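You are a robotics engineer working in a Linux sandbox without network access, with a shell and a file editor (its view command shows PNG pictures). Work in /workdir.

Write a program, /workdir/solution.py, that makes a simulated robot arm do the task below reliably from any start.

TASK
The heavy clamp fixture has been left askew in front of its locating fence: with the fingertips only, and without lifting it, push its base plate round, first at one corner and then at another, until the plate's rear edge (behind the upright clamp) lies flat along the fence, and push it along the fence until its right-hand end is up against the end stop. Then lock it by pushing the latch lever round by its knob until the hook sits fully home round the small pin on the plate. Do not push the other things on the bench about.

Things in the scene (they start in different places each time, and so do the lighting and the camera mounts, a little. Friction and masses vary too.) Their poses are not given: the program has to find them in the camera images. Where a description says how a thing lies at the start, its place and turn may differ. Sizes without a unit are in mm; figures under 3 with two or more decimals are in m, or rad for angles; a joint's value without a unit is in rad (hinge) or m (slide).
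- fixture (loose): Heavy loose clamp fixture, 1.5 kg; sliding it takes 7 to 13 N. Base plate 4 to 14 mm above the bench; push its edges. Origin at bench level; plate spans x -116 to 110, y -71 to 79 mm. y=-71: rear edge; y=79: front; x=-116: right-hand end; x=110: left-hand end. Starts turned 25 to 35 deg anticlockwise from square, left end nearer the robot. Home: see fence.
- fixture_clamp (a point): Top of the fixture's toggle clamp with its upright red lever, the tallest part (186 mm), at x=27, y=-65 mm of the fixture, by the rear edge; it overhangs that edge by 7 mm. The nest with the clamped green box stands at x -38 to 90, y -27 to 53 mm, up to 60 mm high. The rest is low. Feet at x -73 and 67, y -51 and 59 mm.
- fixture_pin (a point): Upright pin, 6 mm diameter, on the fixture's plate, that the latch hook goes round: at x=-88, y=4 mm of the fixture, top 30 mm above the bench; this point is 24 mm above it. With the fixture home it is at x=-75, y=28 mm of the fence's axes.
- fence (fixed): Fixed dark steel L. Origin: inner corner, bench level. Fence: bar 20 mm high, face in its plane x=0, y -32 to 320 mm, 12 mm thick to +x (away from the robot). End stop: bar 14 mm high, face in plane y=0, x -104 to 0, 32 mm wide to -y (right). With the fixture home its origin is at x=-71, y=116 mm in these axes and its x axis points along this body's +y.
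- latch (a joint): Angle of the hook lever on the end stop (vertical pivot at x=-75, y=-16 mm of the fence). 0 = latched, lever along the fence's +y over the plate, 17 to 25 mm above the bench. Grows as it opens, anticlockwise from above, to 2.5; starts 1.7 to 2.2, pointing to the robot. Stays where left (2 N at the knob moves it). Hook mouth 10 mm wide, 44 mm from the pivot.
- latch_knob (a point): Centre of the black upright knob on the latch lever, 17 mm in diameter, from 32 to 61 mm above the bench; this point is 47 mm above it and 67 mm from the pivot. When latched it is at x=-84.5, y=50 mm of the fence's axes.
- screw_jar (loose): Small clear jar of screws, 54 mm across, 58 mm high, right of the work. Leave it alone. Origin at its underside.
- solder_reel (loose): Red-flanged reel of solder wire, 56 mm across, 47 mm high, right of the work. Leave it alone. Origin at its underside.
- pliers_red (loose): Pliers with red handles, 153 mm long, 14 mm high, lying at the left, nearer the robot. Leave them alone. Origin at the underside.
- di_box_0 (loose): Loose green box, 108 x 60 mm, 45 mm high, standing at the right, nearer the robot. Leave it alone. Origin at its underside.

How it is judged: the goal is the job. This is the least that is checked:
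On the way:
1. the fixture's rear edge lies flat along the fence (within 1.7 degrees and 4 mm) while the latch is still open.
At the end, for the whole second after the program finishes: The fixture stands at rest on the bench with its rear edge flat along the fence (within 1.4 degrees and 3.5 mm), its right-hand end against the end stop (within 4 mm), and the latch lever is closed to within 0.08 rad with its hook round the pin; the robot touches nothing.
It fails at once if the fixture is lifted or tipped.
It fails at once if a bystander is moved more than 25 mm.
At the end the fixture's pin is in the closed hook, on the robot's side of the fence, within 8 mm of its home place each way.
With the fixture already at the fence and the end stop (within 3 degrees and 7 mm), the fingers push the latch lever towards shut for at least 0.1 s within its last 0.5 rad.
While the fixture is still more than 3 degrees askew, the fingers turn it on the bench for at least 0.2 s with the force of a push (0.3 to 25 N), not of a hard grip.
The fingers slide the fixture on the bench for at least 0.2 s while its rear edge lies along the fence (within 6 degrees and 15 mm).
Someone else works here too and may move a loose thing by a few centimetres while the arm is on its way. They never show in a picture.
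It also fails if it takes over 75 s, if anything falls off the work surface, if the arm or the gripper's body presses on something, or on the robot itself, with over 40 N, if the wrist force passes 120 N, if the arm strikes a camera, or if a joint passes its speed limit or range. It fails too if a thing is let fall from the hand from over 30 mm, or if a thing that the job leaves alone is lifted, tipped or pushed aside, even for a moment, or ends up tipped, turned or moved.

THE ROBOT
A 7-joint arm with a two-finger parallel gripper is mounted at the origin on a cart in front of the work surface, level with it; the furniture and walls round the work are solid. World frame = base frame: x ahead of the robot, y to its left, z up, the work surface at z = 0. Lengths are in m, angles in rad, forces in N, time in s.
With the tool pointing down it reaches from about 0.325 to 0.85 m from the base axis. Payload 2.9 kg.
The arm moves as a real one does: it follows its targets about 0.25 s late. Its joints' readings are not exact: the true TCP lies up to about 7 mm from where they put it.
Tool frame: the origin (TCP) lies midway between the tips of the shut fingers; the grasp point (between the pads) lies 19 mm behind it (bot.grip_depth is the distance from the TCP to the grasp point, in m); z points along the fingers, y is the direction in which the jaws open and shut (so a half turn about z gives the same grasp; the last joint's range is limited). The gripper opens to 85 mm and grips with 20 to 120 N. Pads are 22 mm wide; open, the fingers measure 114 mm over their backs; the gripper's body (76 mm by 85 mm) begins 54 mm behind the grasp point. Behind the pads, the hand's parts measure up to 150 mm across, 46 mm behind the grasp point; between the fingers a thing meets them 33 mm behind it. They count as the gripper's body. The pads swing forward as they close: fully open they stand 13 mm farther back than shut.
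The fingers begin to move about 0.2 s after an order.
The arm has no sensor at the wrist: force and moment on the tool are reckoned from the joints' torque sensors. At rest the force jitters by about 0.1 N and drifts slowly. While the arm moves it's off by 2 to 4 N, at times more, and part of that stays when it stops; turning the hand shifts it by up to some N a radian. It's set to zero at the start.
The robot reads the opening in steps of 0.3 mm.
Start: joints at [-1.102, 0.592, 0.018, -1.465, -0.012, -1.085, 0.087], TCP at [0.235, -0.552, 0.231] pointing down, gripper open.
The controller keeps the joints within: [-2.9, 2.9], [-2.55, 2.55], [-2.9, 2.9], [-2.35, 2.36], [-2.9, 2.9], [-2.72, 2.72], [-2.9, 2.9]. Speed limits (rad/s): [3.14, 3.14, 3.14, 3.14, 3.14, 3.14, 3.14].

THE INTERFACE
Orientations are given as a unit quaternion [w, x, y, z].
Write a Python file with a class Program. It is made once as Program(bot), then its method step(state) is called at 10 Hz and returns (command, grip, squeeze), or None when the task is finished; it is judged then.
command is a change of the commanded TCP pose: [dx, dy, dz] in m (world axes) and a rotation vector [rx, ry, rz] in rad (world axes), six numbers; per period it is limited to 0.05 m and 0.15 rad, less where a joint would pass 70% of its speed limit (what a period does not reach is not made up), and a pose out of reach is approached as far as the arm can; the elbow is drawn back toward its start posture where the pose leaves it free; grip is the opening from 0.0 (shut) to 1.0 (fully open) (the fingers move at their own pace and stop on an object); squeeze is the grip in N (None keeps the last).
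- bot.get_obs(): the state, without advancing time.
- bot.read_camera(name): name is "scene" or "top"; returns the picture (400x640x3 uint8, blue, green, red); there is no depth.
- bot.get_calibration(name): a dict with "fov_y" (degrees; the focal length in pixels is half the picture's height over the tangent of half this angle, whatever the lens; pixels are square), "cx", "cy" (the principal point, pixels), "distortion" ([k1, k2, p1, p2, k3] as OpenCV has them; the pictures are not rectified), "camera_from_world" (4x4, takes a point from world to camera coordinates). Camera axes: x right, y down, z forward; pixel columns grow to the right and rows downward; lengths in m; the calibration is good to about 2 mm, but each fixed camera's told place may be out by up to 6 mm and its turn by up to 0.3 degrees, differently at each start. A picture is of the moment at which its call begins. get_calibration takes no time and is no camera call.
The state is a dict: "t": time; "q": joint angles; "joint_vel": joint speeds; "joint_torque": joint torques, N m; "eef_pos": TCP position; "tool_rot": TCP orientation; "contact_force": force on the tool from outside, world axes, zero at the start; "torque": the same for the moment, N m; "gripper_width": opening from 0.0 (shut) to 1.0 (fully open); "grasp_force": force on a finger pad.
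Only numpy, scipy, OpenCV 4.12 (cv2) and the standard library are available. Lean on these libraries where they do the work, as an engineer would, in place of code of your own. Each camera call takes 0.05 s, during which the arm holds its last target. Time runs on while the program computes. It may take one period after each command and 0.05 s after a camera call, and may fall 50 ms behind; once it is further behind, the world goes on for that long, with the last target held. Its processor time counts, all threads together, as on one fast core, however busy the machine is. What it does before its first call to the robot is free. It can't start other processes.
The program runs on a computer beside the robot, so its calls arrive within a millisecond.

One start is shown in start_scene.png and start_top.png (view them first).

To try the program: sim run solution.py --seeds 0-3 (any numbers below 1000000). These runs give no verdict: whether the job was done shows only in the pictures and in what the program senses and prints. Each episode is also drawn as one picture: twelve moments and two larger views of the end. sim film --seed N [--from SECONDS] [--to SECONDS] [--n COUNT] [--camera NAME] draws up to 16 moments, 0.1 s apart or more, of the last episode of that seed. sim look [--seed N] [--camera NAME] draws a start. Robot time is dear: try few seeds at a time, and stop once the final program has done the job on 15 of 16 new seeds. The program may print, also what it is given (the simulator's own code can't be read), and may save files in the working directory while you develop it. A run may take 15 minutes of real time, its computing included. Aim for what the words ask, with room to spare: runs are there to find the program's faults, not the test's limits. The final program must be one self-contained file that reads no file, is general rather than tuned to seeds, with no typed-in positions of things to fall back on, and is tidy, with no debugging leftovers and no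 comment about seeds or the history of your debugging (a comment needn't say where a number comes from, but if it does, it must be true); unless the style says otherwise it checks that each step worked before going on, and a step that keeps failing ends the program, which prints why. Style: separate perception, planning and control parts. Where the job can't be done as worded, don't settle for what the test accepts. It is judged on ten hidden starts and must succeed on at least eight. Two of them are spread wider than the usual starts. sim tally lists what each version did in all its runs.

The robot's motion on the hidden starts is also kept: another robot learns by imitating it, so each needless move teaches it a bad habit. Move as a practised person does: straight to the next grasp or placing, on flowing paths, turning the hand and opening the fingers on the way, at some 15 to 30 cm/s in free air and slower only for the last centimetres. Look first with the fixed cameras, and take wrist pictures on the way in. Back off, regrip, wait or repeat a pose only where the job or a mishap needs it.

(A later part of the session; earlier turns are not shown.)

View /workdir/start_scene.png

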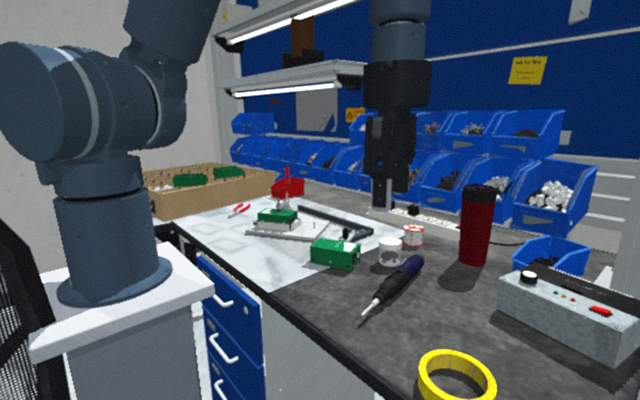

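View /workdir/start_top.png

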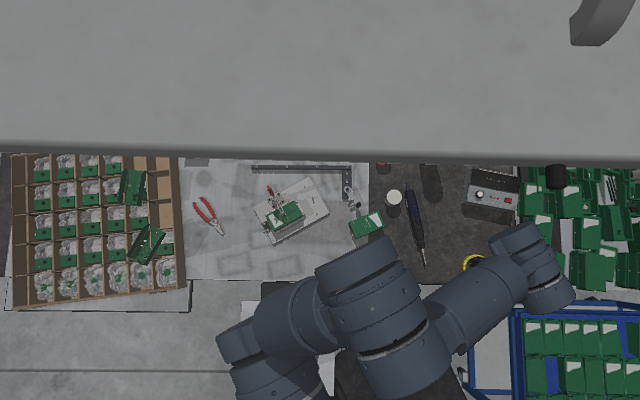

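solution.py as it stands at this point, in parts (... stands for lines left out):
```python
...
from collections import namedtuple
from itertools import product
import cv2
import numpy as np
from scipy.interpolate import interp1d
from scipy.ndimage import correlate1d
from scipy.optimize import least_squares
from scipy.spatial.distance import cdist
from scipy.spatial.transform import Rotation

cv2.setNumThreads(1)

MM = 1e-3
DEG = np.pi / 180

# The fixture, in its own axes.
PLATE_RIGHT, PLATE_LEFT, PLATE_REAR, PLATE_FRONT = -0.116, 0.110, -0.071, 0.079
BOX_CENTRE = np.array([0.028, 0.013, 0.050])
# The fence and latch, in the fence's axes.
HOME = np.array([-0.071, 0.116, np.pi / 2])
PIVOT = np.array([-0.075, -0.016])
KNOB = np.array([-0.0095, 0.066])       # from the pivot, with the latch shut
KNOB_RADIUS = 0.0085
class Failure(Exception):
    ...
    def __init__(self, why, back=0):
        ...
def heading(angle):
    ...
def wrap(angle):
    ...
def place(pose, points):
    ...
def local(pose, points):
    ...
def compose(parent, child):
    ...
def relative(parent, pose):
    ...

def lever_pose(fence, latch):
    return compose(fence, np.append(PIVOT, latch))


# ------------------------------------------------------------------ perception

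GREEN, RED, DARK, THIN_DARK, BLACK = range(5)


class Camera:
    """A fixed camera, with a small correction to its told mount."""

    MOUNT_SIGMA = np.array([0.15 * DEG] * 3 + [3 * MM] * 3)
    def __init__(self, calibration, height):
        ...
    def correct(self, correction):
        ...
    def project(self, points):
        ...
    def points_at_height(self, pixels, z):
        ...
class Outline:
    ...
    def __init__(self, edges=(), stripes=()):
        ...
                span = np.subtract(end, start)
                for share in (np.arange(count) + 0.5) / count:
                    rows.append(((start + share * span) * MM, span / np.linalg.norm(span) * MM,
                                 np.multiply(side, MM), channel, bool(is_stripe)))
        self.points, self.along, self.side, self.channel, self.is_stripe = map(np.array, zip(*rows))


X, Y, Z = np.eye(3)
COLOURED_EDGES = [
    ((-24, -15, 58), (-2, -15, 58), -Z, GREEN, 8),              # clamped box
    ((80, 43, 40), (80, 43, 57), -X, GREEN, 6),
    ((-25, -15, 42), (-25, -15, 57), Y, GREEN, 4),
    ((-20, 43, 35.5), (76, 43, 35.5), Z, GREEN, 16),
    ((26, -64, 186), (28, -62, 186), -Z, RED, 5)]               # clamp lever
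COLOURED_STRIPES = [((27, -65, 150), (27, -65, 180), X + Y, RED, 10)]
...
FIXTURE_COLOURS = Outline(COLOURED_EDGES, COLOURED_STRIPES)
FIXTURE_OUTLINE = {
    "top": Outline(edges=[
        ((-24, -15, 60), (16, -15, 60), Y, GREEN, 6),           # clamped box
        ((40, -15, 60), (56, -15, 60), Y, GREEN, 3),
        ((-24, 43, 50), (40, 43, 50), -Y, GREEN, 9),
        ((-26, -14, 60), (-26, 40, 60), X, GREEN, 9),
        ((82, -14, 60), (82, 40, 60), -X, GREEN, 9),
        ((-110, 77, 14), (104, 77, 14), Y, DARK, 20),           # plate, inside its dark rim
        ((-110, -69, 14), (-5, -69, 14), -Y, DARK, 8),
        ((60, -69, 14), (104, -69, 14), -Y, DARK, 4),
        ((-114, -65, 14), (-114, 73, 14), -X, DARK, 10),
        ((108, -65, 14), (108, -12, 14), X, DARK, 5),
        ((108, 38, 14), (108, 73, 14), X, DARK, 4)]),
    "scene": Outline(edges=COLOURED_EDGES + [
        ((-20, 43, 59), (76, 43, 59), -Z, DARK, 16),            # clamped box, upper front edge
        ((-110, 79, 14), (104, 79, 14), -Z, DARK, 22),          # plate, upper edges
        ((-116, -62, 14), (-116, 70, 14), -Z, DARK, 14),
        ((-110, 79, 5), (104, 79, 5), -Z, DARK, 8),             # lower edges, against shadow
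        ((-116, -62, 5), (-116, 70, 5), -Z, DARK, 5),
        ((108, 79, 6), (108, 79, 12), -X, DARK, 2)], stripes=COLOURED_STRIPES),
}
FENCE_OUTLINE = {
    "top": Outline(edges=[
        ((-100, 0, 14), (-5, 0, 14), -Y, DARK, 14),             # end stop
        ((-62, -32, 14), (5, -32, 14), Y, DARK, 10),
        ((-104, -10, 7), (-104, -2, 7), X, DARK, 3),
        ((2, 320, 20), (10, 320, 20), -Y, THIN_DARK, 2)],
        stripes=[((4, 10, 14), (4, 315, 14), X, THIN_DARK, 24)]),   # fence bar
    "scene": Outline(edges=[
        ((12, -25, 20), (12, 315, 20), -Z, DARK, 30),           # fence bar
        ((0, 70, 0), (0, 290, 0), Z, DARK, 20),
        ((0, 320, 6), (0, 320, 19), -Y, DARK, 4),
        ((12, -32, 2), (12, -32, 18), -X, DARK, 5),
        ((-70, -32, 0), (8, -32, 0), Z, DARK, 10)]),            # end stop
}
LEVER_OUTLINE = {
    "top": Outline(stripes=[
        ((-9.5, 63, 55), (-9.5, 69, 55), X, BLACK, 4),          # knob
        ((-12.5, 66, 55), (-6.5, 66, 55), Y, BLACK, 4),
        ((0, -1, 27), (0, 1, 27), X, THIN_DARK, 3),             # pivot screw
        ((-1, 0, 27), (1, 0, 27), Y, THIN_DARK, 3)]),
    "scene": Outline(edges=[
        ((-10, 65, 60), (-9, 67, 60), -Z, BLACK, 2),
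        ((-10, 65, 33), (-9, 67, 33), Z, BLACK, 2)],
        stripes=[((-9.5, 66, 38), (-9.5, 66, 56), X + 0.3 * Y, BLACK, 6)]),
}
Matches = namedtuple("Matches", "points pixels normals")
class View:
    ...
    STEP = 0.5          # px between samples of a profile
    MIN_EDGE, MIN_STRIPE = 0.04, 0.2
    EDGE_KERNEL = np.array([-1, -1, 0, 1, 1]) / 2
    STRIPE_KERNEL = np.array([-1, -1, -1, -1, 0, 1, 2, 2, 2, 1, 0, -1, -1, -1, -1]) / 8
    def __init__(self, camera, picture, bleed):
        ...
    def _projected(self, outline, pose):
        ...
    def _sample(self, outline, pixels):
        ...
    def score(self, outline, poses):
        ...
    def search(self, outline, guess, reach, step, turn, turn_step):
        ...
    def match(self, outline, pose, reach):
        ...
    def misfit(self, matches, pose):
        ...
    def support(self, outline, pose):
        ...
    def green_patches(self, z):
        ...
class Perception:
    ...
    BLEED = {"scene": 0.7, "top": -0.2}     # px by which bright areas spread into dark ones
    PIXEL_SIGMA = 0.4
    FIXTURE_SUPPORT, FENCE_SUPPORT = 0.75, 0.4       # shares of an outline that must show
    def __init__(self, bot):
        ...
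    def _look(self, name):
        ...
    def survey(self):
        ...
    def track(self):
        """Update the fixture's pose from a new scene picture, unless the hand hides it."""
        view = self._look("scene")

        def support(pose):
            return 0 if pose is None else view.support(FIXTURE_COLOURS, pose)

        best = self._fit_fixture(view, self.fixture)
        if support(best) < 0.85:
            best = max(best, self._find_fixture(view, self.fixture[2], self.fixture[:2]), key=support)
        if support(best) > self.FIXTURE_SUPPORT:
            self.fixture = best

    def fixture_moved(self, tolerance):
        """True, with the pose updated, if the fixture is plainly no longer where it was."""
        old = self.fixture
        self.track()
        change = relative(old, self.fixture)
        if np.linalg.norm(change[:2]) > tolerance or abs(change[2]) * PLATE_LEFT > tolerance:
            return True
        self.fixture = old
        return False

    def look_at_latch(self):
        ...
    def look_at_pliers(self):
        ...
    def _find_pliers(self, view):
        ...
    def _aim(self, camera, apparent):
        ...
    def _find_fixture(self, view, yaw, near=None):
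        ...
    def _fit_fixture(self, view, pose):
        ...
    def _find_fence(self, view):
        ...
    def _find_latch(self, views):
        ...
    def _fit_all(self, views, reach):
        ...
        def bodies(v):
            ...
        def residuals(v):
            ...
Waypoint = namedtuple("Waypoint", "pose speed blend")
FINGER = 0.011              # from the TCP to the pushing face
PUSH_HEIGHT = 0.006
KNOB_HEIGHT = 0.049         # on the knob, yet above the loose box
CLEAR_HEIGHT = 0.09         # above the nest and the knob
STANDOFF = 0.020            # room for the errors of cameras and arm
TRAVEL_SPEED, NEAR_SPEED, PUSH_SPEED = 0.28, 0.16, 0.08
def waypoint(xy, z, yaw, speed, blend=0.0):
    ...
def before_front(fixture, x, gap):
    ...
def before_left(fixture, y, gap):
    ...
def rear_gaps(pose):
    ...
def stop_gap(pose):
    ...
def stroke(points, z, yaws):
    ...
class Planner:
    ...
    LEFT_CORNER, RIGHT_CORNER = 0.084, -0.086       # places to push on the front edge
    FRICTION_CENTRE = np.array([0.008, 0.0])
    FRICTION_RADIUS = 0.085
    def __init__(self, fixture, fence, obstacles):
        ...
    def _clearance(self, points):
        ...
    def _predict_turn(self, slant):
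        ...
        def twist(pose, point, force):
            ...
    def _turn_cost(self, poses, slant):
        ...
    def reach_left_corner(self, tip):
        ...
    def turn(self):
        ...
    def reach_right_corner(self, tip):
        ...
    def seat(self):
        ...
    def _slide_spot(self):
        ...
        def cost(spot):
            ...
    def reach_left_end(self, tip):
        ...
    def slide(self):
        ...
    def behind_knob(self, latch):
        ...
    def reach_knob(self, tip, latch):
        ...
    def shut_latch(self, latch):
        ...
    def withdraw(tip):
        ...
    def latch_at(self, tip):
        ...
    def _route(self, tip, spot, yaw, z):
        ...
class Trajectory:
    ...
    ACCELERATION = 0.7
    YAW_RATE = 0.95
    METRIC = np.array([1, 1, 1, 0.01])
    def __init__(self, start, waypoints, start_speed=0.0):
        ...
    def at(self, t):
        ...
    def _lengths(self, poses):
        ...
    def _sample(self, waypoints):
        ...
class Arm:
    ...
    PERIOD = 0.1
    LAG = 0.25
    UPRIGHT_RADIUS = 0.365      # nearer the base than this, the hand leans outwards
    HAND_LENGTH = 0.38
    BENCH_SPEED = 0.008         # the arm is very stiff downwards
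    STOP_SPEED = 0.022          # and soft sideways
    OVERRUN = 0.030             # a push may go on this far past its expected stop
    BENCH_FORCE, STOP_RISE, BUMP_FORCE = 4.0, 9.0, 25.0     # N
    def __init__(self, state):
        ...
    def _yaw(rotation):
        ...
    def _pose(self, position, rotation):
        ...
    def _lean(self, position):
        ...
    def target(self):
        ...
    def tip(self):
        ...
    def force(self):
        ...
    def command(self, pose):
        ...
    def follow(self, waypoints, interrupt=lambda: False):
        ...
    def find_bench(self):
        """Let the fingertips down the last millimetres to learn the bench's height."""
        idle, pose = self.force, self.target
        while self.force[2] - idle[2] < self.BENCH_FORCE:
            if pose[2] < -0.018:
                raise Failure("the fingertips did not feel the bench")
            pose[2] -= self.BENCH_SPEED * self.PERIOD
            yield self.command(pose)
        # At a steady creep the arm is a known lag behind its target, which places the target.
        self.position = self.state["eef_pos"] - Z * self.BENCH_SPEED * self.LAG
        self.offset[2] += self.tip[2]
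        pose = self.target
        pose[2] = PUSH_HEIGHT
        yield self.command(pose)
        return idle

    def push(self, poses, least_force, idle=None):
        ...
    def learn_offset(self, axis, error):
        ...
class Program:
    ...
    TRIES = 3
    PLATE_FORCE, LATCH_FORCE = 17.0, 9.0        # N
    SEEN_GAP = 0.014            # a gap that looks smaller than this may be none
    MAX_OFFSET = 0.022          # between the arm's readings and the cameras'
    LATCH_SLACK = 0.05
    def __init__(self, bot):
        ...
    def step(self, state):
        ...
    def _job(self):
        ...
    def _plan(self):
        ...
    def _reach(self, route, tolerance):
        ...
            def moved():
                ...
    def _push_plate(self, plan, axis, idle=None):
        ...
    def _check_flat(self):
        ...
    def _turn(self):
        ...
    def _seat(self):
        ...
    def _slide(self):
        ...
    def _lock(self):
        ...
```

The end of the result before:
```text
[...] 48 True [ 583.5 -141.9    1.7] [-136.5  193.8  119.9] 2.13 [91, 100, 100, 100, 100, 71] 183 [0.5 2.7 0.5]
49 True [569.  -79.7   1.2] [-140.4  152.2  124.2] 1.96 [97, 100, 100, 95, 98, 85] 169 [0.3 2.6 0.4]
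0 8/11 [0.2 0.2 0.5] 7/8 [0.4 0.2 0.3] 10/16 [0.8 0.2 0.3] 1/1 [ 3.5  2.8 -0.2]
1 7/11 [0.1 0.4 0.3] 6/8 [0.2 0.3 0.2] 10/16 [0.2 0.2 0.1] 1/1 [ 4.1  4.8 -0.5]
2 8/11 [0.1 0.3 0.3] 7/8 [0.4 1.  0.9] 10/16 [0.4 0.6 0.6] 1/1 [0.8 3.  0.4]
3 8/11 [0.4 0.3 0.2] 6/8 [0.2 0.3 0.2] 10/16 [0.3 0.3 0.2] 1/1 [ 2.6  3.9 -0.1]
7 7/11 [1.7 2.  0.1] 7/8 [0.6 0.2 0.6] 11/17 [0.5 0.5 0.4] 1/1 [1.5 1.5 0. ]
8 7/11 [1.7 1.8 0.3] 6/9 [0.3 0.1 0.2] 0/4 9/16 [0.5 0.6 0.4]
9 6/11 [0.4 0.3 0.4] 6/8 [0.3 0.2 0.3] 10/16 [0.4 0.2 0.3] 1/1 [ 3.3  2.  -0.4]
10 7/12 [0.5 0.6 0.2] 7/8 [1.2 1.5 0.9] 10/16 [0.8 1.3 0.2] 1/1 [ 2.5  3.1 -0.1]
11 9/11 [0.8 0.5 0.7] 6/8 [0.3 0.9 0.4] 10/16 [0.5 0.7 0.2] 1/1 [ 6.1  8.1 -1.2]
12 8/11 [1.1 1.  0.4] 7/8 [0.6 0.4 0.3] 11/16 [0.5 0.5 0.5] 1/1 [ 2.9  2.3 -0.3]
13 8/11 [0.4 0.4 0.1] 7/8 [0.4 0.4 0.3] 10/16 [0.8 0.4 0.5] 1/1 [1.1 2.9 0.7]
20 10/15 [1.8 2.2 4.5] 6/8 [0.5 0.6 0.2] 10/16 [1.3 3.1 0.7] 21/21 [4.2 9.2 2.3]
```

```bash
cd /workdir; python3 - <<'E'
s=open('solution.py').read()
def rep(a,b):
    global s
    assert a in s,a
    s=s.replace(a,b)
rep("abs(change[2]) * PLATE_LEFT","abs(change[2]) * PLATE_FRONT")
rep("""            best = max(best, self._find_fixture(view, self.fixture[2], self.fixture[:2]), key=support)
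""","""            elsewhere = self._find_fixture(view, self.fixture[2], near=self.fixture[:2])
            best = max(best, elsewhere, key=support)
""")
rep("GREEN, RED, DARK, THIN_DARK, BLACK = range(5)","GREEN, RED, DARK, THIN_DARK, BLACK = range(5)       # the channels of a View")
rep("X, Y, Z = np.eye(3)\n","");rep("DEG = np.pi / 180\n","DEG = np.pi / 180\nX, Y, Z = np.eye(3)\n")
rep('''to learn the bench's height."""''','''to learn the bench's height.

        Returns the force that was read in free air.
        """''')
open('solution.py','w').write(s)
E
awk 'length>100' solution.py; python3 -m pyflakes solution.py; wc -l solution.py; sed -n '/^class Perception/,/^# -.* the job/p' solution.py
```

```bash
cd /workdir; sim run solution.py --seeds 100-107
```

```text
965 solution.py
class Perception:
    """Keeps the poses of the fixture and fence, the latch's angle and points on the pliers."""

    BLEED = {"scene": 0.7, "top": -0.2}     # px by which bright areas spread into dark ones
    PIXEL_SIGMA = 0.4
    FIXTURE_SUPPORT, FENCE_SUPPORT = 0.75, 0.4       # shares of an outline that must show

    def __init__(self, bot):
        self.bot = bot
        self.cameras = {}
        self.fixture = self.fence = self.latch = None
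        self.pliers = np.empty((0, 2))

    def _look(self, name):
        picture = self.bot.read_camera(name)
        if name not in self.cameras:
            self.cameras[name] = Camera(self.bot.get_calibration(name), picture.shape[0])
        return View(self.cameras[name], picture, self.BLEED[name])

    def survey(self):
        """Find everything and register the two cameras with each other; True if that worked.

        The scene camera sees all of the work but at a grazing angle, so its mount error
        matters; the top camera places things well but may not see the fence.
        """
        self.cameras.clear()
        views = {name: self._look(name) for name in ("scene", "top")}
        scene, top = views["scene"], views["top"]
        rough = self._find_fixture(scene, HOME[2] + 30 * DEG)
        if rough is None:
            return False
        self.fixture, _ = top.search(FIXTURE_OUTLINE["top"], rough, 0.06, 0.004, 6 * DEG, 3 * DEG)
        self._aim(scene.camera, rough)
        self._aim(scene.camera, scene.search(FIXTURE_COLOURS, self.fixture, 0.03, 0.002, 0, DEG)[0])
        self.fence = self._find_fence(scene)
        self.latch = self._find_latch(views)
        for reach in (3.0, 2.0, 2.0):
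            self._fit_all(views, reach)
        self._find_pliers(top)
        return (scene.support(FENCE_OUTLINE["scene"], self.fence) > self.FENCE_SUPPORT
                and max(scene.support(FIXTURE_COLOURS, self.fixture),
                        top.support(FIXTURE_OUTLINE["top"], self.fixture)) > 0.5)

    def track(self):
        """Update the fixture's pose from a new scene picture, unless the hand hides it."""
        view = self._look("scene")

        def support(pose):
            return 0 if pose is None else view.support(FIXTURE_COLOURS, pose)

        best = self._fit_fixture(view, self.fixture)
        if support(best) < 0.85:
            elsewhere = self._find_fixture(view, self.fixture[2], near=self.fixture[:2])
            best = max(best, elsewhere, key=support)
        if support(best) > self.FIXTURE_SUPPORT:
            self.fixture = best

    def fixture_moved(self, tolerance):
        """True, with the pose updated, if the fixture is plainly no longer where it was."""
        old = self.fixture
        self.track()
        change = relative(old, self.fixture)
        if np.linalg.norm(change[:2]) > tolerance or abs(change[2]) * PLATE_FRONT > tolerance:
            return True
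        self.fixture = old
        return False

    def look_at_latch(self):
        self.latch = self._find_latch({"scene": self._look("scene")})

    def look_at_pliers(self):
        self._find_pliers(self._look("top"))

    def _find_pliers(self, view):
        """The nearest red handles left of the fixture, and the jaws beyond their narrow end."""
        red = view.channels[RED] > 0.3
        count, labels = cv2.connectedComponents(cv2.dilate(red.astype(np.uint8), np.ones((7, 7))))
        pixels, labels = np.argwhere(red)[:, ::-1], labels[red]
        patches = [view.camera.points_at_height(pixels[labels == k], 0.01) for k in range(1, count)]
        patches = [patch for patch in patches if len(patch) > max(60, 0.6 * len(self.pliers))
                   and PLATE_LEFT < local(self.fixture, patch.mean(axis=0))[0] < 0.35
                   and local(self.fence, patch.mean(axis=0))[0] < 0]
        if not patches:
            return
        handles = min(patches, key=lambda patch: cdist(patch, [self.fixture[:2]]).min())
        if len(self.pliers) and cdist(handles, self.pliers).min(axis=1).max() < 0.008:
            return      # not moved, and perhaps partly hidden by the arm
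        centre = handles.mean(axis=0)
        axes = np.linalg.svd(handles - centre, full_matrices=False)[2]
        along, across = axes @ (handles - centre).T
        to_jaws = -np.sign(along @ np.abs(across)) * axes[0]
        self.pliers = np.vstack([handles, centre + np.outer(np.linspace(0.04, 0.1, 8), to_jaws)])

    def _aim(self, camera, apparent):
        """Turn a camera's model so that it puts the fixture where its picture shows it."""
        seen, expected = (camera.project(place(pose, BOX_CENTRE))
                          for pose in (apparent, self.fixture))
        right, down = (seen - expected) / camera.focal
        camera.correct(camera.correction + [-down, right, 0, 0, 0, 0])

    def _find_fixture(self, view, yaw, near=None):
        """Try the fixture's outline at each green patch that could be its box."""
        found = []
        for patch in view.green_patches(BOX_CENTRE[2]):
            origin = patch - place([0, 0, yaw], BOX_CENTRE[:2])
            if np.linalg.norm(origin) < 0.9 and (near is None
                                                 or np.linalg.norm(origin - near) < 0.15):
                found.append(view.search(FIXTURE_COLOURS, np.append(origin, yaw),
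                                         0.024, 0.006, 24 * DEG, 4 * DEG))
        if not found:
            return None
        return self._fit_fixture(view, max(found, key=lambda item: item[1])[0])

    def _fit_fixture(self, view, pose):
        whole = FIXTURE_OUTLINE["scene"]
        for outline, reach in ((FIXTURE_COLOURS, 3.0), (whole, 1.5), (whole, 1.5)):
            matches = view.match(outline, pose, reach)
            if len(matches.points) < 10:
                break
            pose = least_squares(lambda p: view.misfit(matches, p), pose, loss="cauchy",
                                 f_scale=self.PIXEL_SIGMA, x_scale=[MM, MM, DEG],
                                 ftol=1e-3, max_nfev=12).x
        return pose

    def _find_fence(self, view):
        """Search behind the fixture, round where the fence would be if the fixture were home."""
        outline = FENCE_OUTLINE["scene"]
        guess = np.append(self.fixture[:2] - HOME[:2] + [0.07, -0.05], 0.0)
        rough, _ = view.search(outline, guess, 0.104, 0.008, 15 * DEG, 3 * DEG)
        return view.search(outline, rough, 0.024, 0.003, 3 * DEG, 1 * DEG)[0]

    def _find_latch(self, views):
        """The angle at which the knob, an upright black stripe or dot, shows best."""
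        angles = np.arange(-0.15, 2.5, 0.025)
        poses = np.array([lever_pose(self.fence, angle) for angle in angles])
        scores = sum(view.score(LEVER_OUTLINE[name], poses) for name, view in views.items())
        return angles[scores.argmax()]

    def _fit_all(self, views, reach):
        """Refine all poses and both camera mounts together."""
        def bodies(v):
            return v[0:3], v[3:6], lever_pose(v[3:6], v[6])

        def residuals(v):
            mounts = v[7:].reshape(-1, 6)
            for view, mount in zip(views.values(), mounts):
                view.camera.correct(mount)
            misfit = np.concatenate([view.misfit(found, pose)
                                     for view, row in zip(views.values(), matches)
                                     for found, pose in zip(row, bodies(v))]) / self.PIXEL_SIGMA
            robust = np.sign(misfit) * np.sqrt(np.log1p(misfit ** 2))
            # Neighbouring samples share their errors, hence the reduced weight.
            return np.append(0.5 * robust, mounts / Camera.MOUNT_SIGMA)

        start = np.concatenate([self.fixture, self.fence, [self.latch]]
                               + [view.camera.correction for view in views.values()])
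        outlines = FIXTURE_OUTLINE, FENCE_OUTLINE, LEVER_OUTLINE
        matches = [[view.match(outline[name], pose, within)
                    for outline, pose, within in zip(outlines, bodies(start), (1.5, reach, reach))]
                   for name, view in views.items()]
        scale = np.concatenate([[MM, MM, DEG] * 2, [DEG], np.tile(Camera.MOUNT_SIGMA, len(views))])
        best = least_squares(residuals, start, x_scale=scale, ftol=1e-3, max_nfev=8).x
        self.fixture, self.fence, self.latch = best[0:3], best[3:6], best[6]
        for view, mount in zip(views.values(), best[7:].reshape(-1, 6)):
            view.camera.correct(mount)


# -------------------------------------------------------------------- planning

# A place for the fingertips (x, y, z, yaw), the top speed on the way there and the radius
# with which the path rounds it.  The fingers push with their sides, along their yaw.
Waypoint = namedtuple("Waypoint", "pose speed blend")

FINGER = 0.011              # from the TCP to the pushing face
PUSH_HEIGHT = 0.006
KNOB_HEIGHT = 0.049         # on the knob, yet above the loose box
CLEAR_HEIGHT = 0.09         # above the nest and the knob
STANDOFF = 0.020            # room for the errors of cameras and arm
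TRAVEL_SPEED, NEAR_SPEED, PUSH_SPEED = 0.28, 0.16, 0.08


def waypoint(xy, z, yaw, speed, blend=0.0):
    return Waypoint(np.array([xy[0], xy[1], z, yaw]), speed, blend)


def before_front(fixture, x, gap):
    return place(fixture, [x, PLATE_FRONT + FINGER + gap])


def before_left(fixture, y, gap):
    return place(fixture, [PLATE_LEFT + FINGER + gap, y])


def rear_gaps(pose):
    """Gaps to the fence at the left and right rear corners; pose in the fence's axes."""
    return [-place(pose, [x, PLATE_REAR])[..., 0] for x in (PLATE_LEFT, PLATE_RIGHT)]


def stop_gap(pose):
    """Gap to the end stop; pose in the fence's axes."""
    return place(pose, [PLATE_RIGHT, -0.02])[..., 1]


def stroke(points, z, yaws):
    """A push: the fingertips' poses from first touch to the expected stop."""
    return np.column_stack([points, np.full(len(points), z), yaws])


class Planner:
    """Fingertip paths for the fixture and fence as they now stand."""

    LEFT_CORNER, RIGHT_CORNER = 0.084, -0.086       # places to push on the front edge
    FRICTION_CENTRE = np.array([0.008, 0.0])
    FRICTION_RADIUS = 0.085

    def __init__(self, fixture, fence, obstacles):
        self.fixture, self.fence, self.obstacles = fixture, fence, obstacles
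        self.pose = relative(fence, fixture)
        self.facing = fixture[2] - HOME[2]          # the yaw that faces the front edge

    def _clearance(self, points):
        if not len(self.obstacles):
            return np.inf
        return cdist(np.reshape(points, (-1, 2)), self.obstacles).min()

    def _predict_turn(self, slant):
        """The plate's poses, in the fence's axes, under a push at its left corner.

        Quasi-static sliding with an ellipsoidal limit surface; the force is `slant` off the
        edge's normal.  It ends with the left rear corner at the fence.
        """
        def twist(pose, point, force):
            centre = place(pose, self.FRICTION_CENTRE)
            arm, origin = place(pose, point) - centre, pose[:2] - centre
            spin = (arm[0] * force[1] - arm[1] * force[0]) / self.FRICTION_RADIUS ** 2
            return np.array([force[0] - spin * origin[1], force[1] + spin * origin[0], spin])

        poses = [self.pose]
        while len(poses) < 2 or (rear_gaps(poses[-1])[0] > 0 and len(poses) < 100):
            pose = poses[-1]
            pose = pose + 2 * MM * twist(pose, [self.LEFT_CORNER, PLATE_FRONT],
                                         heading(pose[2] - HOME[2] + slant))
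            overlap = -rear_gaps(pose)[1]
            if overlap > 0:
                back = twist(pose, [PLATE_RIGHT, PLATE_REAR], [-1, 0])
                pose = pose + back * MM * overlap / (rear_gaps(pose + back * MM)[1] + overlap)
            poses.append(pose)
        return np.array(poses)

    def _turn_cost(self, poses, slant):
        """Favour ending just past square, clear of the end stop and of things on the left."""
        corner = place(poses, [PLATE_LEFT, PLATE_FRONT])
        finger = before_left(poses[-1], 0.02, STANDOFF + FINGER)
        room = self._clearance(place(self.fence, np.vstack([corner, finger])))
        return (abs(poses[-1, 2] - HOME[2] + 4 * DEG) / DEG + 0.1 * abs(slant) / DEG
                + max(0, 0.02 - stop_gap(poses).min()) / MM + max(0, 0.035 - room) / MM / 2)

    def reach_left_corner(self, tip):
        spot = before_front(self.fixture, self.LEFT_CORNER, STANDOFF + 0.005)
        return self._route(tip, spot, self.facing, PUSH_HEIGHT + MM)

    def turn(self):
        """The arc that swings the left rear corner to the fence, and the pose it should give."""
        options = [(self._predict_turn(slant), slant) for slant in np.arange(-30, 21, 5) * DEG]
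        poses, _ = min(options, key=lambda option: self._turn_cost(*option))
        points = place(self.fence, before_front(poses, self.LEFT_CORNER, 0))
        yaws = poses[:, 2] - HOME[2] + self.fence[2]
        return stroke(points, PUSH_HEIGHT, yaws), compose(self.fence, poses[-1])

    def reach_right_corner(self, tip):
        spot = before_front(self.fixture, self.RIGHT_CORNER, 0.014)
        return self._route(tip, spot, self.facing, PUSH_HEIGHT)

    def seat(self):
        """The push at the right corner that lays the rear edge flat, and the pose it gives."""
        start = before_front(self.pose, self.RIGHT_CORNER, 0)
        travel = max(before_front(HOME, self.RIGHT_CORNER, 0)[0] - start[0], MM)
        end = start + travel * np.array([1, -0.15])
        return (stroke(place(self.fence, [start, end]), PUSH_HEIGHT, [self.facing, self.fence[2]]),
                compose(self.fence, [HOME[0], self.pose[1] + 0.1 * travel, HOME[2]]))

    def _slide_spot(self):
        """Where to come down by the left end, as (y, gap): just in front of its middle, or
        further back and closer in if the pliers are near."""
        def cost(spot):
            room = self._clearance(before_left(self.fixture, *spot))
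            return abs(spot[0] - 0.025) + 3 * (STANDOFF - spot[1]) + 5 * max(0, 0.04 - room)
        return min(product(np.arange(0.005, 0.061, 0.005), (STANDOFF, 0.7 * STANDOFF)), key=cost)

    def reach_left_end(self, tip):
        """From the front edge, round the left corner, turning the hand on the way."""
        spot = before_left(self.fixture, *self._slide_spot())
        yaw = self.fence[2] + np.pi / 2
        x, y = local(self.fixture, tip)
        if y < PLATE_FRONT or x > 0:
            return self._route(tip, spot, yaw, PUSH_HEIGHT)
        corner = place(self.fixture, [PLATE_LEFT + 0.015, PLATE_FRONT + 0.025])
        return [waypoint(before_front(self.fixture, x, 0.016), tip[2], tip[3], NEAR_SPEED, 0.01),
                waypoint(corner, 0.045, 0.85 * yaw + 0.15 * tip[3], TRAVEL_SPEED, 0.04),
                waypoint(spot, 0.035, yaw, TRAVEL_SPEED, 0.015),
                waypoint(spot, PUSH_HEIGHT, yaw, PUSH_SPEED)]

    def slide(self):
        """The push to the end stop, bearing a little towards the fence, and the pose it gives."""
        y, _ = self._slide_spot()
        start = before_left(self.pose, y, 0)
        end = start + max(start[1] - before_left(HOME, y, 0)[1], MM) * np.array([0.08, -1])
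        yaw = self.fence[2] + np.pi / 2
        return (stroke(place(self.fence, [start, end]), PUSH_HEIGHT, [yaw, yaw]),
                compose(self.fence, HOME))

    def behind_knob(self, latch):
        """Fingertip place and yaw that touch the knob from behind at this latch angle."""
        lever = lever_pose(self.fence, latch)
        yaw = lever[2] + np.arctan2(-KNOB[0], KNOB[1])
        return place(lever, KNOB) - (KNOB_RADIUS + FINGER) * heading(yaw), yaw

    def reach_knob(self, tip, latch):
        """Up from the left end, past the front of the nest, over the knob and down behind it."""
        spot, yaw = self.behind_knob(latch + 0.22)
        x, y = local(self.fixture, tip)
        if x < PLATE_LEFT:
            return self._route(tip, spot, yaw, KNOB_HEIGHT)
        return [waypoint(before_left(self.fixture, y, 0.012), tip[2], tip[3], NEAR_SPEED, 0.005),
                waypoint(before_left(self.fixture, 0.06, 0.012), 0.08, tip[3], TRAVEL_SPEED, 0.04),
                waypoint(spot, CLEAR_HEIGHT, yaw, TRAVEL_SPEED, 0.02),
                waypoint(spot, KNOB_HEIGHT, yaw, NEAR_SPEED)]

    def shut_latch(self, latch):
        """The arc behind the knob, the hand turning with the lever."""
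        points, yaws = zip(*map(self.behind_knob, np.linspace(max(latch, 0.05), 0, 40)))
        return stroke(points, KNOB_HEIGHT, yaws)

    @staticmethod
    def withdraw(tip):
        return [waypoint(tip[:2] - 0.01 * heading(tip[3]), 0.13, tip[3], TRAVEL_SPEED)]

    def latch_at(self, tip):
        """The latch angle, given that the fingertips bear on the knob."""
        knob = tip[:2] + (KNOB_RADIUS + FINGER) * heading(tip[3])
        x, y = local(self.fence, knob) - PIVOT
        return wrap(np.arctan2(y, x) - np.arctan2(KNOB[1], KNOB[0]))

    def _route(self, tip, spot, yaw, z):
        """To a spot beside the plate: along the front edge if that is the way, else from above."""
        here, there = local(self.fixture, [tip[:2], spot])
        if tip[2] < 0.03 and min(here[1], there[1]) > PLATE_FRONT:
            return [waypoint(before_front(self.fixture, here[0], 0.016), tip[2], tip[3],
                             NEAR_SPEED, 0.01),
                    waypoint(spot, z, yaw, TRAVEL_SPEED)]
        path = []
        if tip[2] < CLEAR_HEIGHT - 0.02:
            path.append(waypoint(tip, CLEAR_HEIGHT, tip[3], NEAR_SPEED, 0.02))
        line = np.linspace(here, there, 50)
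        if np.any((np.abs(line[:, 0] - BOX_CENTRE[0]) < 0.04) & (line[:, 1] < 0.07)):
            round_clamp = before_front(self.fixture, BOX_CENTRE[0], 0.01)
            path.append(waypoint(round_clamp, max(tip[2], CLEAR_HEIGHT), (tip[3] + yaw) / 2,
                                 TRAVEL_SPEED, 0.05))
        return path + [waypoint(spot, CLEAR_HEIGHT, yaw, TRAVEL_SPEED, 0.06),
                       waypoint(spot, z, yaw, NEAR_SPEED)]


# --------------------------------------------------------------------- control

class Trajectory:
    """A timed path through waypoints, with rounded corners and limited acceleration."""

    ACCELERATION = 0.7
    YAW_RATE = 0.95
    METRIC = np.array([1, 1, 1, 0.01])

    def __init__(self, start, waypoints, start_speed=0.0):
        poses, limits = self._sample([Waypoint(start, 0, 0)] + waypoints)
        keep = np.append(True, self._lengths(poses) > 1e-6)
        poses, limits = poses[keep], limits[keep]
        steps = self._lengths(poses)
        turns = np.maximum(np.abs(np.diff(poses[:, 3])), 1e-9)
        speeds = np.append(start_speed, np.minimum(limits[1:], self.YAW_RATE * steps / turns))
        speeds[-1] = 0.02
        gains = 2 * self.ACCELERATION * steps
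        for i, gain in enumerate(gains):
            speeds[i + 1] = min(speeds[i + 1], np.sqrt(speeds[i] ** 2 + gain))
        for i, gain in reversed(list(enumerate(gains))):
            speeds[i] = min(speeds[i], np.sqrt(speeds[i + 1] ** 2 + gain))
        self.times = np.append(0, np.cumsum(2 * steps / (speeds[1:] + speeds[:-1])))
        self.poses, self.duration = poses, self.times[-1]

    def at(self, t):
        return np.array([np.interp(t, self.times, column) for column in self.poses.T])

    def _lengths(self, poses):
        return np.linalg.norm(np.diff(poses, axis=0) * self.METRIC, axis=1)

    def _sample(self, waypoints):
        corners = np.array([w.pose for w in waypoints])
        lengths = np.maximum(self._lengths(corners), 1e-9)
        directions = np.diff(corners, axis=0) / lengths[:, None]
        poses, limits = [corners[0]], [0.0]
        for i, (corner, speed, blend) in enumerate(waypoints[1:]):
            rounded = blend > 0 and i + 1 < len(lengths)
            entry = corner - directions[i] * min(blend, lengths[i] / 2) * rounded
            piece = list(np.linspace(poses[-1], entry, int(lengths[i] / 0.003) + 3)[1:])
            if rounded:
                leave = corner + directions[i + 1] * min(blend, lengths[i + 1] / 2)
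                piece += [(1 - u) ** 2 * entry + 2 * u * (1 - u) * corner + u ** 2 * leave
                          for u in np.linspace(0.1, 1, 10)]
            poses += piece
            limits += [speed] * len(piece)
            if rounded:
                limits[-6] = min(speed, np.sqrt(self.ACCELERATION * blend))
        return np.array(poses), np.array(limits)


class Arm:
    """Moves the fingertips.  The moves are generators that yield one command a period.

    Poses are (x, y, z, yaw) in the cameras' world; `offset`, learnt by touch, takes a
    position there to the arm's own readings.
    """

    PERIOD = 0.1
    LAG = 0.25
    UPRIGHT_RADIUS = 0.365      # nearer the base than this, the hand leans outwards
    HAND_LENGTH = 0.38
    BENCH_SPEED = 0.008         # the arm is very stiff downwards
    STOP_SPEED = 0.022          # and soft sideways
    OVERRUN = 0.030             # a push may go on this far past its expected stop
    BENCH_FORCE, STOP_RISE, BUMP_FORCE = 4.0, 9.0, 25.0     # N

    def __init__(self, state):
        self.state = state
        self.offset = np.zeros(3)
        self.position = np.array(state["eef_pos"], float)       # as commanded
        self.rotation = Rotation.from_quat(state["tool_rot"], scalar_first=True)
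        self.speed = 0.0
        self.grip = 0.0

    @staticmethod
    def _yaw(rotation):
        x_axis = rotation.apply(X)
        return wrap(np.arctan2(x_axis[1], x_axis[0]) - np.pi / 3) + np.pi / 3

    def _pose(self, position, rotation):
        """A leaning hand's lowest edge lies below the TCP; z is that edge's height."""
        return np.append(position - self.offset - Z * FINGER * self._lean(position),
                         self._yaw(rotation))

    def _lean(self, position):
        return max(0.0, self.UPRIGHT_RADIUS - np.linalg.norm(position[:2])) / self.HAND_LENGTH

    @property
    def target(self):
        return self._pose(self.position, self.rotation)

    @property
    def tip(self):
        return self._pose(self.state["eef_pos"],
                          Rotation.from_quat(self.state["tool_rot"], scalar_first=True))

    @property
    def force(self):
        return np.array(self.state["contact_force"], float)

    def command(self, pose):
        """The command that moves the target to this pose."""
        position = pose[:3] + self.offset
        lean = self._lean(position)
        position[2] += FINGER * lean
        rotation = (Rotation.from_rotvec(np.cross(Z, position) / np.hypot(*position[:2]) * lean)
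                    * Rotation.from_euler("xz", [np.pi, pose[3]]))
        move, turn = position - self.position, (rotation * self.rotation.inv()).as_rotvec()
        move *= min(1, 0.048 / max(np.linalg.norm(move), 1e-9))
        turn *= min(1, 0.145 / max(np.linalg.norm(turn), 1e-9))
        self.position = self.position + move
        self.rotation = Rotation.from_rotvec(turn) * self.rotation
        self.speed = np.linalg.norm(move) / self.PERIOD
        return np.append(move, turn), self.grip, 40.0

    def follow(self, waypoints, interrupt=lambda: False):
        """Follow a path through free air; False if `interrupt()` cut it short."""
        trajectory = Trajectory(self.target, waypoints, min(self.speed, TRAVEL_SPEED))
        start, t = self.state["t"], 0.0
        while t < trajectory.duration:
            t = min(self.state["t"] - start + self.PERIOD, t + 1.5 * self.PERIOD)
            start = self.state["t"] + self.PERIOD - t       # time lost is not made up
            yield self.command(trajectory.at(t))
            if t > 2 * self.LAG and np.linalg.norm(self.force) > self.BUMP_FORCE:
                yield self.command(self.tip + [0, 0, 0.02, 0])
                raise Failure("the hand met something on its way")
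            if interrupt():
                return False
        return True

    def find_bench(self):
        """Let the fingertips down the last millimetres to learn the bench's height.

        Returns the force that was read in free air.
        """
        idle, pose = self.force, self.target
        while self.force[2] - idle[2] < self.BENCH_FORCE:
            if pose[2] < -0.018:
                raise Failure("the fingertips did not feel the bench")
            pose[2] -= self.BENCH_SPEED * self.PERIOD
            yield self.command(pose)
        # At a steady creep the arm is a known lag behind its target, which places the target.
        self.position = self.state["eef_pos"] - Z * self.BENCH_SPEED * self.LAG
        self.offset[2] += self.tip[2]
        pose = self.target
        pose[2] = PUSH_HEIGHT
        yield self.command(pose)
        return idle

    def push(self, poses, least_force, idle=None):
        """Push along a stroke until something stops it, then ease off.

        A stop is a force above `least_force` and well above that of sliding; `idle` is the
        force read in free air.  Returns where the fingertips were stopped, or None.
        """
        poses = np.vstack([self.target, poses])
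        marks = np.append(0, np.cumsum(np.linalg.norm(np.diff(poses[:, :2], axis=0), axis=1)))
        side = np.sign((poses[-1] - poses[-2])[:2] @ heading(poses[-1, 3]))
        onward = side * heading(poses[-1, 3])
        touch, stop, end = marks[1], marks[-1], marks[-1] + self.OVERRUN
        path = interp1d(np.append(marks, end),
                        np.vstack([poses, poses[-1] + np.append(onward * self.OVERRUN, [0, 0])]),
                        axis=0)
        idle = self.force if idle is None else idle
        sent, speed, loads = 0.0, 0.02, []
        while sent < end:
            speed = min(speed + 0.03, PUSH_SPEED if sent > touch else 0.6 * PUSH_SPEED,
                        self.STOP_SPEED + 4 * max(stop - 0.008 - sent, 0))
            sent = min(sent + speed * self.PERIOD, end)
            yield self.command(path(sent))
            tip = self.tip
            face = side * heading(tip[3])
            loads.append((idle - self.force)[:2] @ face)
            limit = max(least_force if sent > stop - 0.02 else self.BUMP_FORCE,
                        min(np.median(loads) + self.STOP_RISE, self.BUMP_FORCE))
            if len(loads) > 3 and loads[-1] > limit:
                yield self.command(np.append(tip[:2] - 0.008 * face, self.target[2:]))
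                self.speed = 0.0
                return tip
        return None

    def learn_offset(self, axis, error):
        """Take in that, along a horizontal axis, the tip read `error` more than it should."""
        self.offset[:2] += axis * error


# --------------------------------------------------------------------- the job
```

```text
seed 100: ran (22.67 s, 0.22 s of it while the program computed)
  peaks (forces smoothed over 0.04 s; joint_speed as a share of its limit): {'wrist_N': 33.08, 'joint_speed': 0.37}
  printed:
    The fixture is home and latched.
seed 101: ran (23.35 s, 0.2 s of it while the program computed)
  peaks (forces smoothed over 0.04 s; joint_speed as a share of its limit): {'wrist_N': 34.34, 'joint_speed': 0.38}
  printed:
    The fixture is home and latched.
seed 102: ran (23.2 s, 0.25 s of it while the program computed)
  peaks (forces smoothed over 0.04 s; joint_speed as a share of its limit): {'wrist_N': 30.43, 'joint_speed': 0.37}
  printed:
    The fixture is home and latched.
seed 103: ran (22.77 s, 0.23 s of it while the program computed)
  peaks (forces smoothed over 0.04 s; joint_speed as a share of its limit): {'wrist_N': 34.98, 'joint_speed': 0.36}
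  printed:
    The fixture is home and latched.
seed 104: ran (23.22 s, 0.17 s of it while the program computed)
  peaks (forces smoothed over 0.04 s; joint_speed as a share of its limit): {'wrist_N': 36.72, 'joint_speed': 0.36}
  printed:
    The fixture is home and latched.
seed 105: ran (22.91 s, 0.21 s of it while the program computed)
  peaks (forces smoothed over 0.04 s; joint_speed as a share of its limit): {'wrist_N': 31.47, 'joint_speed': 0.36}
  printed:
    The fixture is home and latched.
seed 106: ran (22.17 s, 0.23 s of it while the program computed)
  peaks (forces smoothed over 0.04 s; joint_speed as a share of its limit): {'wrist_N': 31.38, 'joint_speed': 0.39}
  printed:
    The fixture is home and latched.
seed 107: ran (21.82 s, 0.17 s of it while the program computed)
  peaks (forces smoothed over 0.04 s; joint_speed as a share of its limit): {'wrist_N': 36.54, 'joint_speed': 0.35}
  printed:
    The fixture is home and latched.
seed 100 drawn, picture: /workdir/pics/film_56_100.png
seed 101 drawn, picture: /workdir/pics/film_56_101.png
seed 102 drawn, picture: /workdir/pics/film_56_102.png
seed 103 drawn, picture: /workdir/pics/film_56_103.png
seed 104 drawn, picture: /workdir/pics/film_56_104.png
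seed 105 drawn, picture: /workdir/pics/film_56_105.png
seed 106 drawn, picture: /workdir/pics/film_56_106.png
seed 107 drawn, picture: /workdir/pics/film_56_107.png
8 run
```

```bash
cd /workdir; sim run solution.py --seeds 108-115 | grep -v drawn; sim tally; python3 - <<'E'
import glob
from solution import *
np.set_printoptions(suppress=True,precision=0)
for x,y,a in[(-.18,.15,25),(-.18,.2,22),(-.14,.115,30),(-.165,.125,25),(-.125,.18,35),(-.14,.24,38)]:
    s,e=Planner(np.array([x,y,(90+a)*DEG]),np.zeros(3),[]).turn();print(x,y,a,e*[1e3,1e3,1/DEG],round(stop_gap(e)*1e3))
L=[]
for i in range(100,116):
    m=cv2.imread(glob.glob(f'pics/film_*_{i}.png')[0]);L.append(cv2.resize(m[880:1010,780:1020],None,fx=2,fy=2,interpolation=cv2.INTER_CUBIC))
cv2.imwrite('pics/a.png',np.vstack([np.hstack(L[k:k+4]) for k in range(0,16,4)]))
E
```

View /workdir/pics/a.png

```text
seed 108: ran (22.12 s, 0.17 s of it while the program computed)
  peaks (forces smoothed over 0.04 s; joint_speed as a share of its limit): {'wrist_N': 35.22, 'joint_speed': 0.35}
  printed:
    The fixture is home and latched.
seed 109: ran (22.71 s, 0.31 s of it while the program computed)
  peaks (forces smoothed over 0.04 s; joint_speed as a share of its limit): {'wrist_N': 30.39, 'joint_speed': 0.35}
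  printed:
    The fixture is home and latched.
seed 110: ran (22.8 s, 0.25 s of it while the program computed)
  peaks (forces smoothed over 0.04 s; joint_speed as a share of its limit): {'wrist_N': 33.41, 'joint_speed': 0.35}
  printed:
    The fixture is home and latched.
seed 111: ran (22.66 s, 0.16 s of it while the program computed)
  peaks (forces smoothed over 0.04 s; joint_speed as a share of its limit): {'wrist_N': 34.43, 'joint_speed': 0.35}
  printed:
    The fixture is home and latched.
seed 112: ran (22.33 s, 0.18 s of it while the program computed)
  peaks (forces smoothed over 0.04 s; joint_speed as a share of its limit): {'wrist_N': 35.67, 'joint_speed': 0.35}
  printed:
    The fixture is home and latched.
seed 113: ran (22.73 s, 0.23 s of it while the program computed)
  peaks (forces smoothed over 0.04 s; joint_speed as a share of its limit): {'wrist_N': 33.89, 'joint_speed': 0.35}
  printed:
    The fixture is home and latched.
seed 114: ran (22.98 s, 0.33 s of it while the program computed)
  peaks (forces smoothed over 0.04 s; joint_speed as a share of its limit): {'wrist_N': 35.99, 'joint_speed': 0.35}
  printed:
    The fixture is home and latched.
seed 115: ran (22.29 s, 0.24 s of it while the program computed)
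  peaks (forces smoothed over 0.04 s; joint_speed as a share of its limit): {'wrist_N': 30.15, 'joint_speed': 0.36}
  printed:
    The fixture is home and latched.
8 run
version 1, dev/grab.py: 2 runs, on seeds 0-1; peak wrist force 0 N, highest fall 0 mm, largest shift of a thing to be left alone 0 mm
version 2, dev/grab.py: 12 runs, on seeds 2-13; peak wrist force 0 N, highest fall 0 mm, largest shift of a thing to be left alone 0 mm
version 3, dev/logged.py: 1 runs, on seeds 6; peak wrist force 85 N, highest fall 0 mm, largest shift of a thing to be left alone 0 mm
version 4, dev/logged.py: 1 runs, on seeds 6; peak wrist force 33 N, highest fall 0 mm, largest shift of a thing to be left alone 0 mm
version 5, dev/logged.py: 3 runs, on seeds 7-9; peak wrist force 40 N, highest fall 0 mm, largest shift of a thing to be left alone 0 mm
version 6, dev/logged.py: 4 runs, on seeds 10-13; peak wrist force 34 N, highest fall 0 mm, largest shift of a thing to be left alone 0 mm
version 7, dev/logged.py: 1 runs, on seeds 20; peak wrist force 36 N, highest fall 0 mm, largest shift of a thing to be left alone 0 mm
version 8, dev/logged.py: 4 runs, on seeds 0-3; peak wrist force 37 N, highest fall 0 mm, largest shift of a thing to be left alone 0 mm
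version 9, dev/grab.py: 20 runs, on seeds 30-49; peak wrist force 0 N, highest fall 0 mm, largest shift of a thing to be left alone 0 mm
version 10, solution.py as it stands: 16 runs, on seeds 100-115; peak wrist force 37 N, highest fall 0 mm, largest shift of a thing to be left alone 0 mm
-0.18 0.15 25 [-100.  141.   72.] 24
-0.18 0.2 22 [-75. 160.  88.] 44
-0.14 0.115 30 [-94. 137.  77.] 20
-0.165 0.125 25 [-104.  134.   69.] 18
-0.125 0.18 35 [-75. 200.  86.] 82
-0.14 0.24 38 [-78. 259.  85.] 141
```

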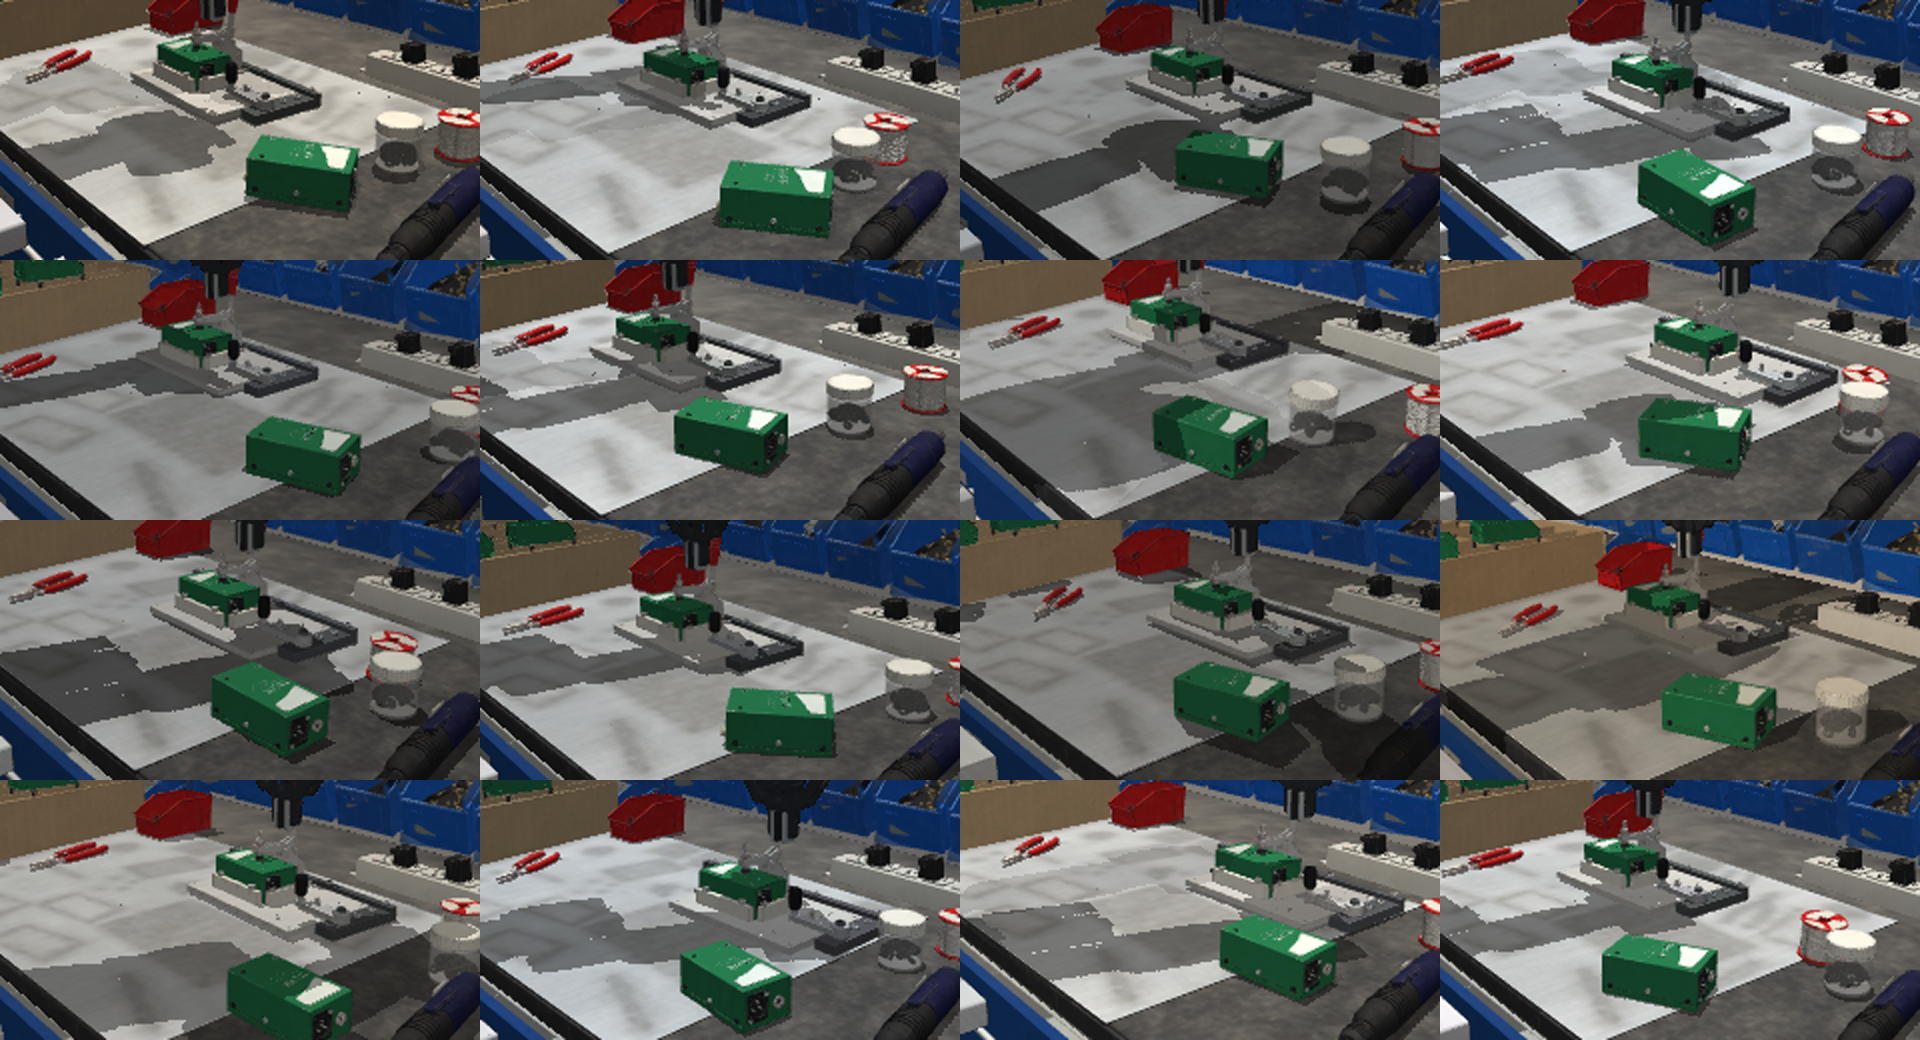

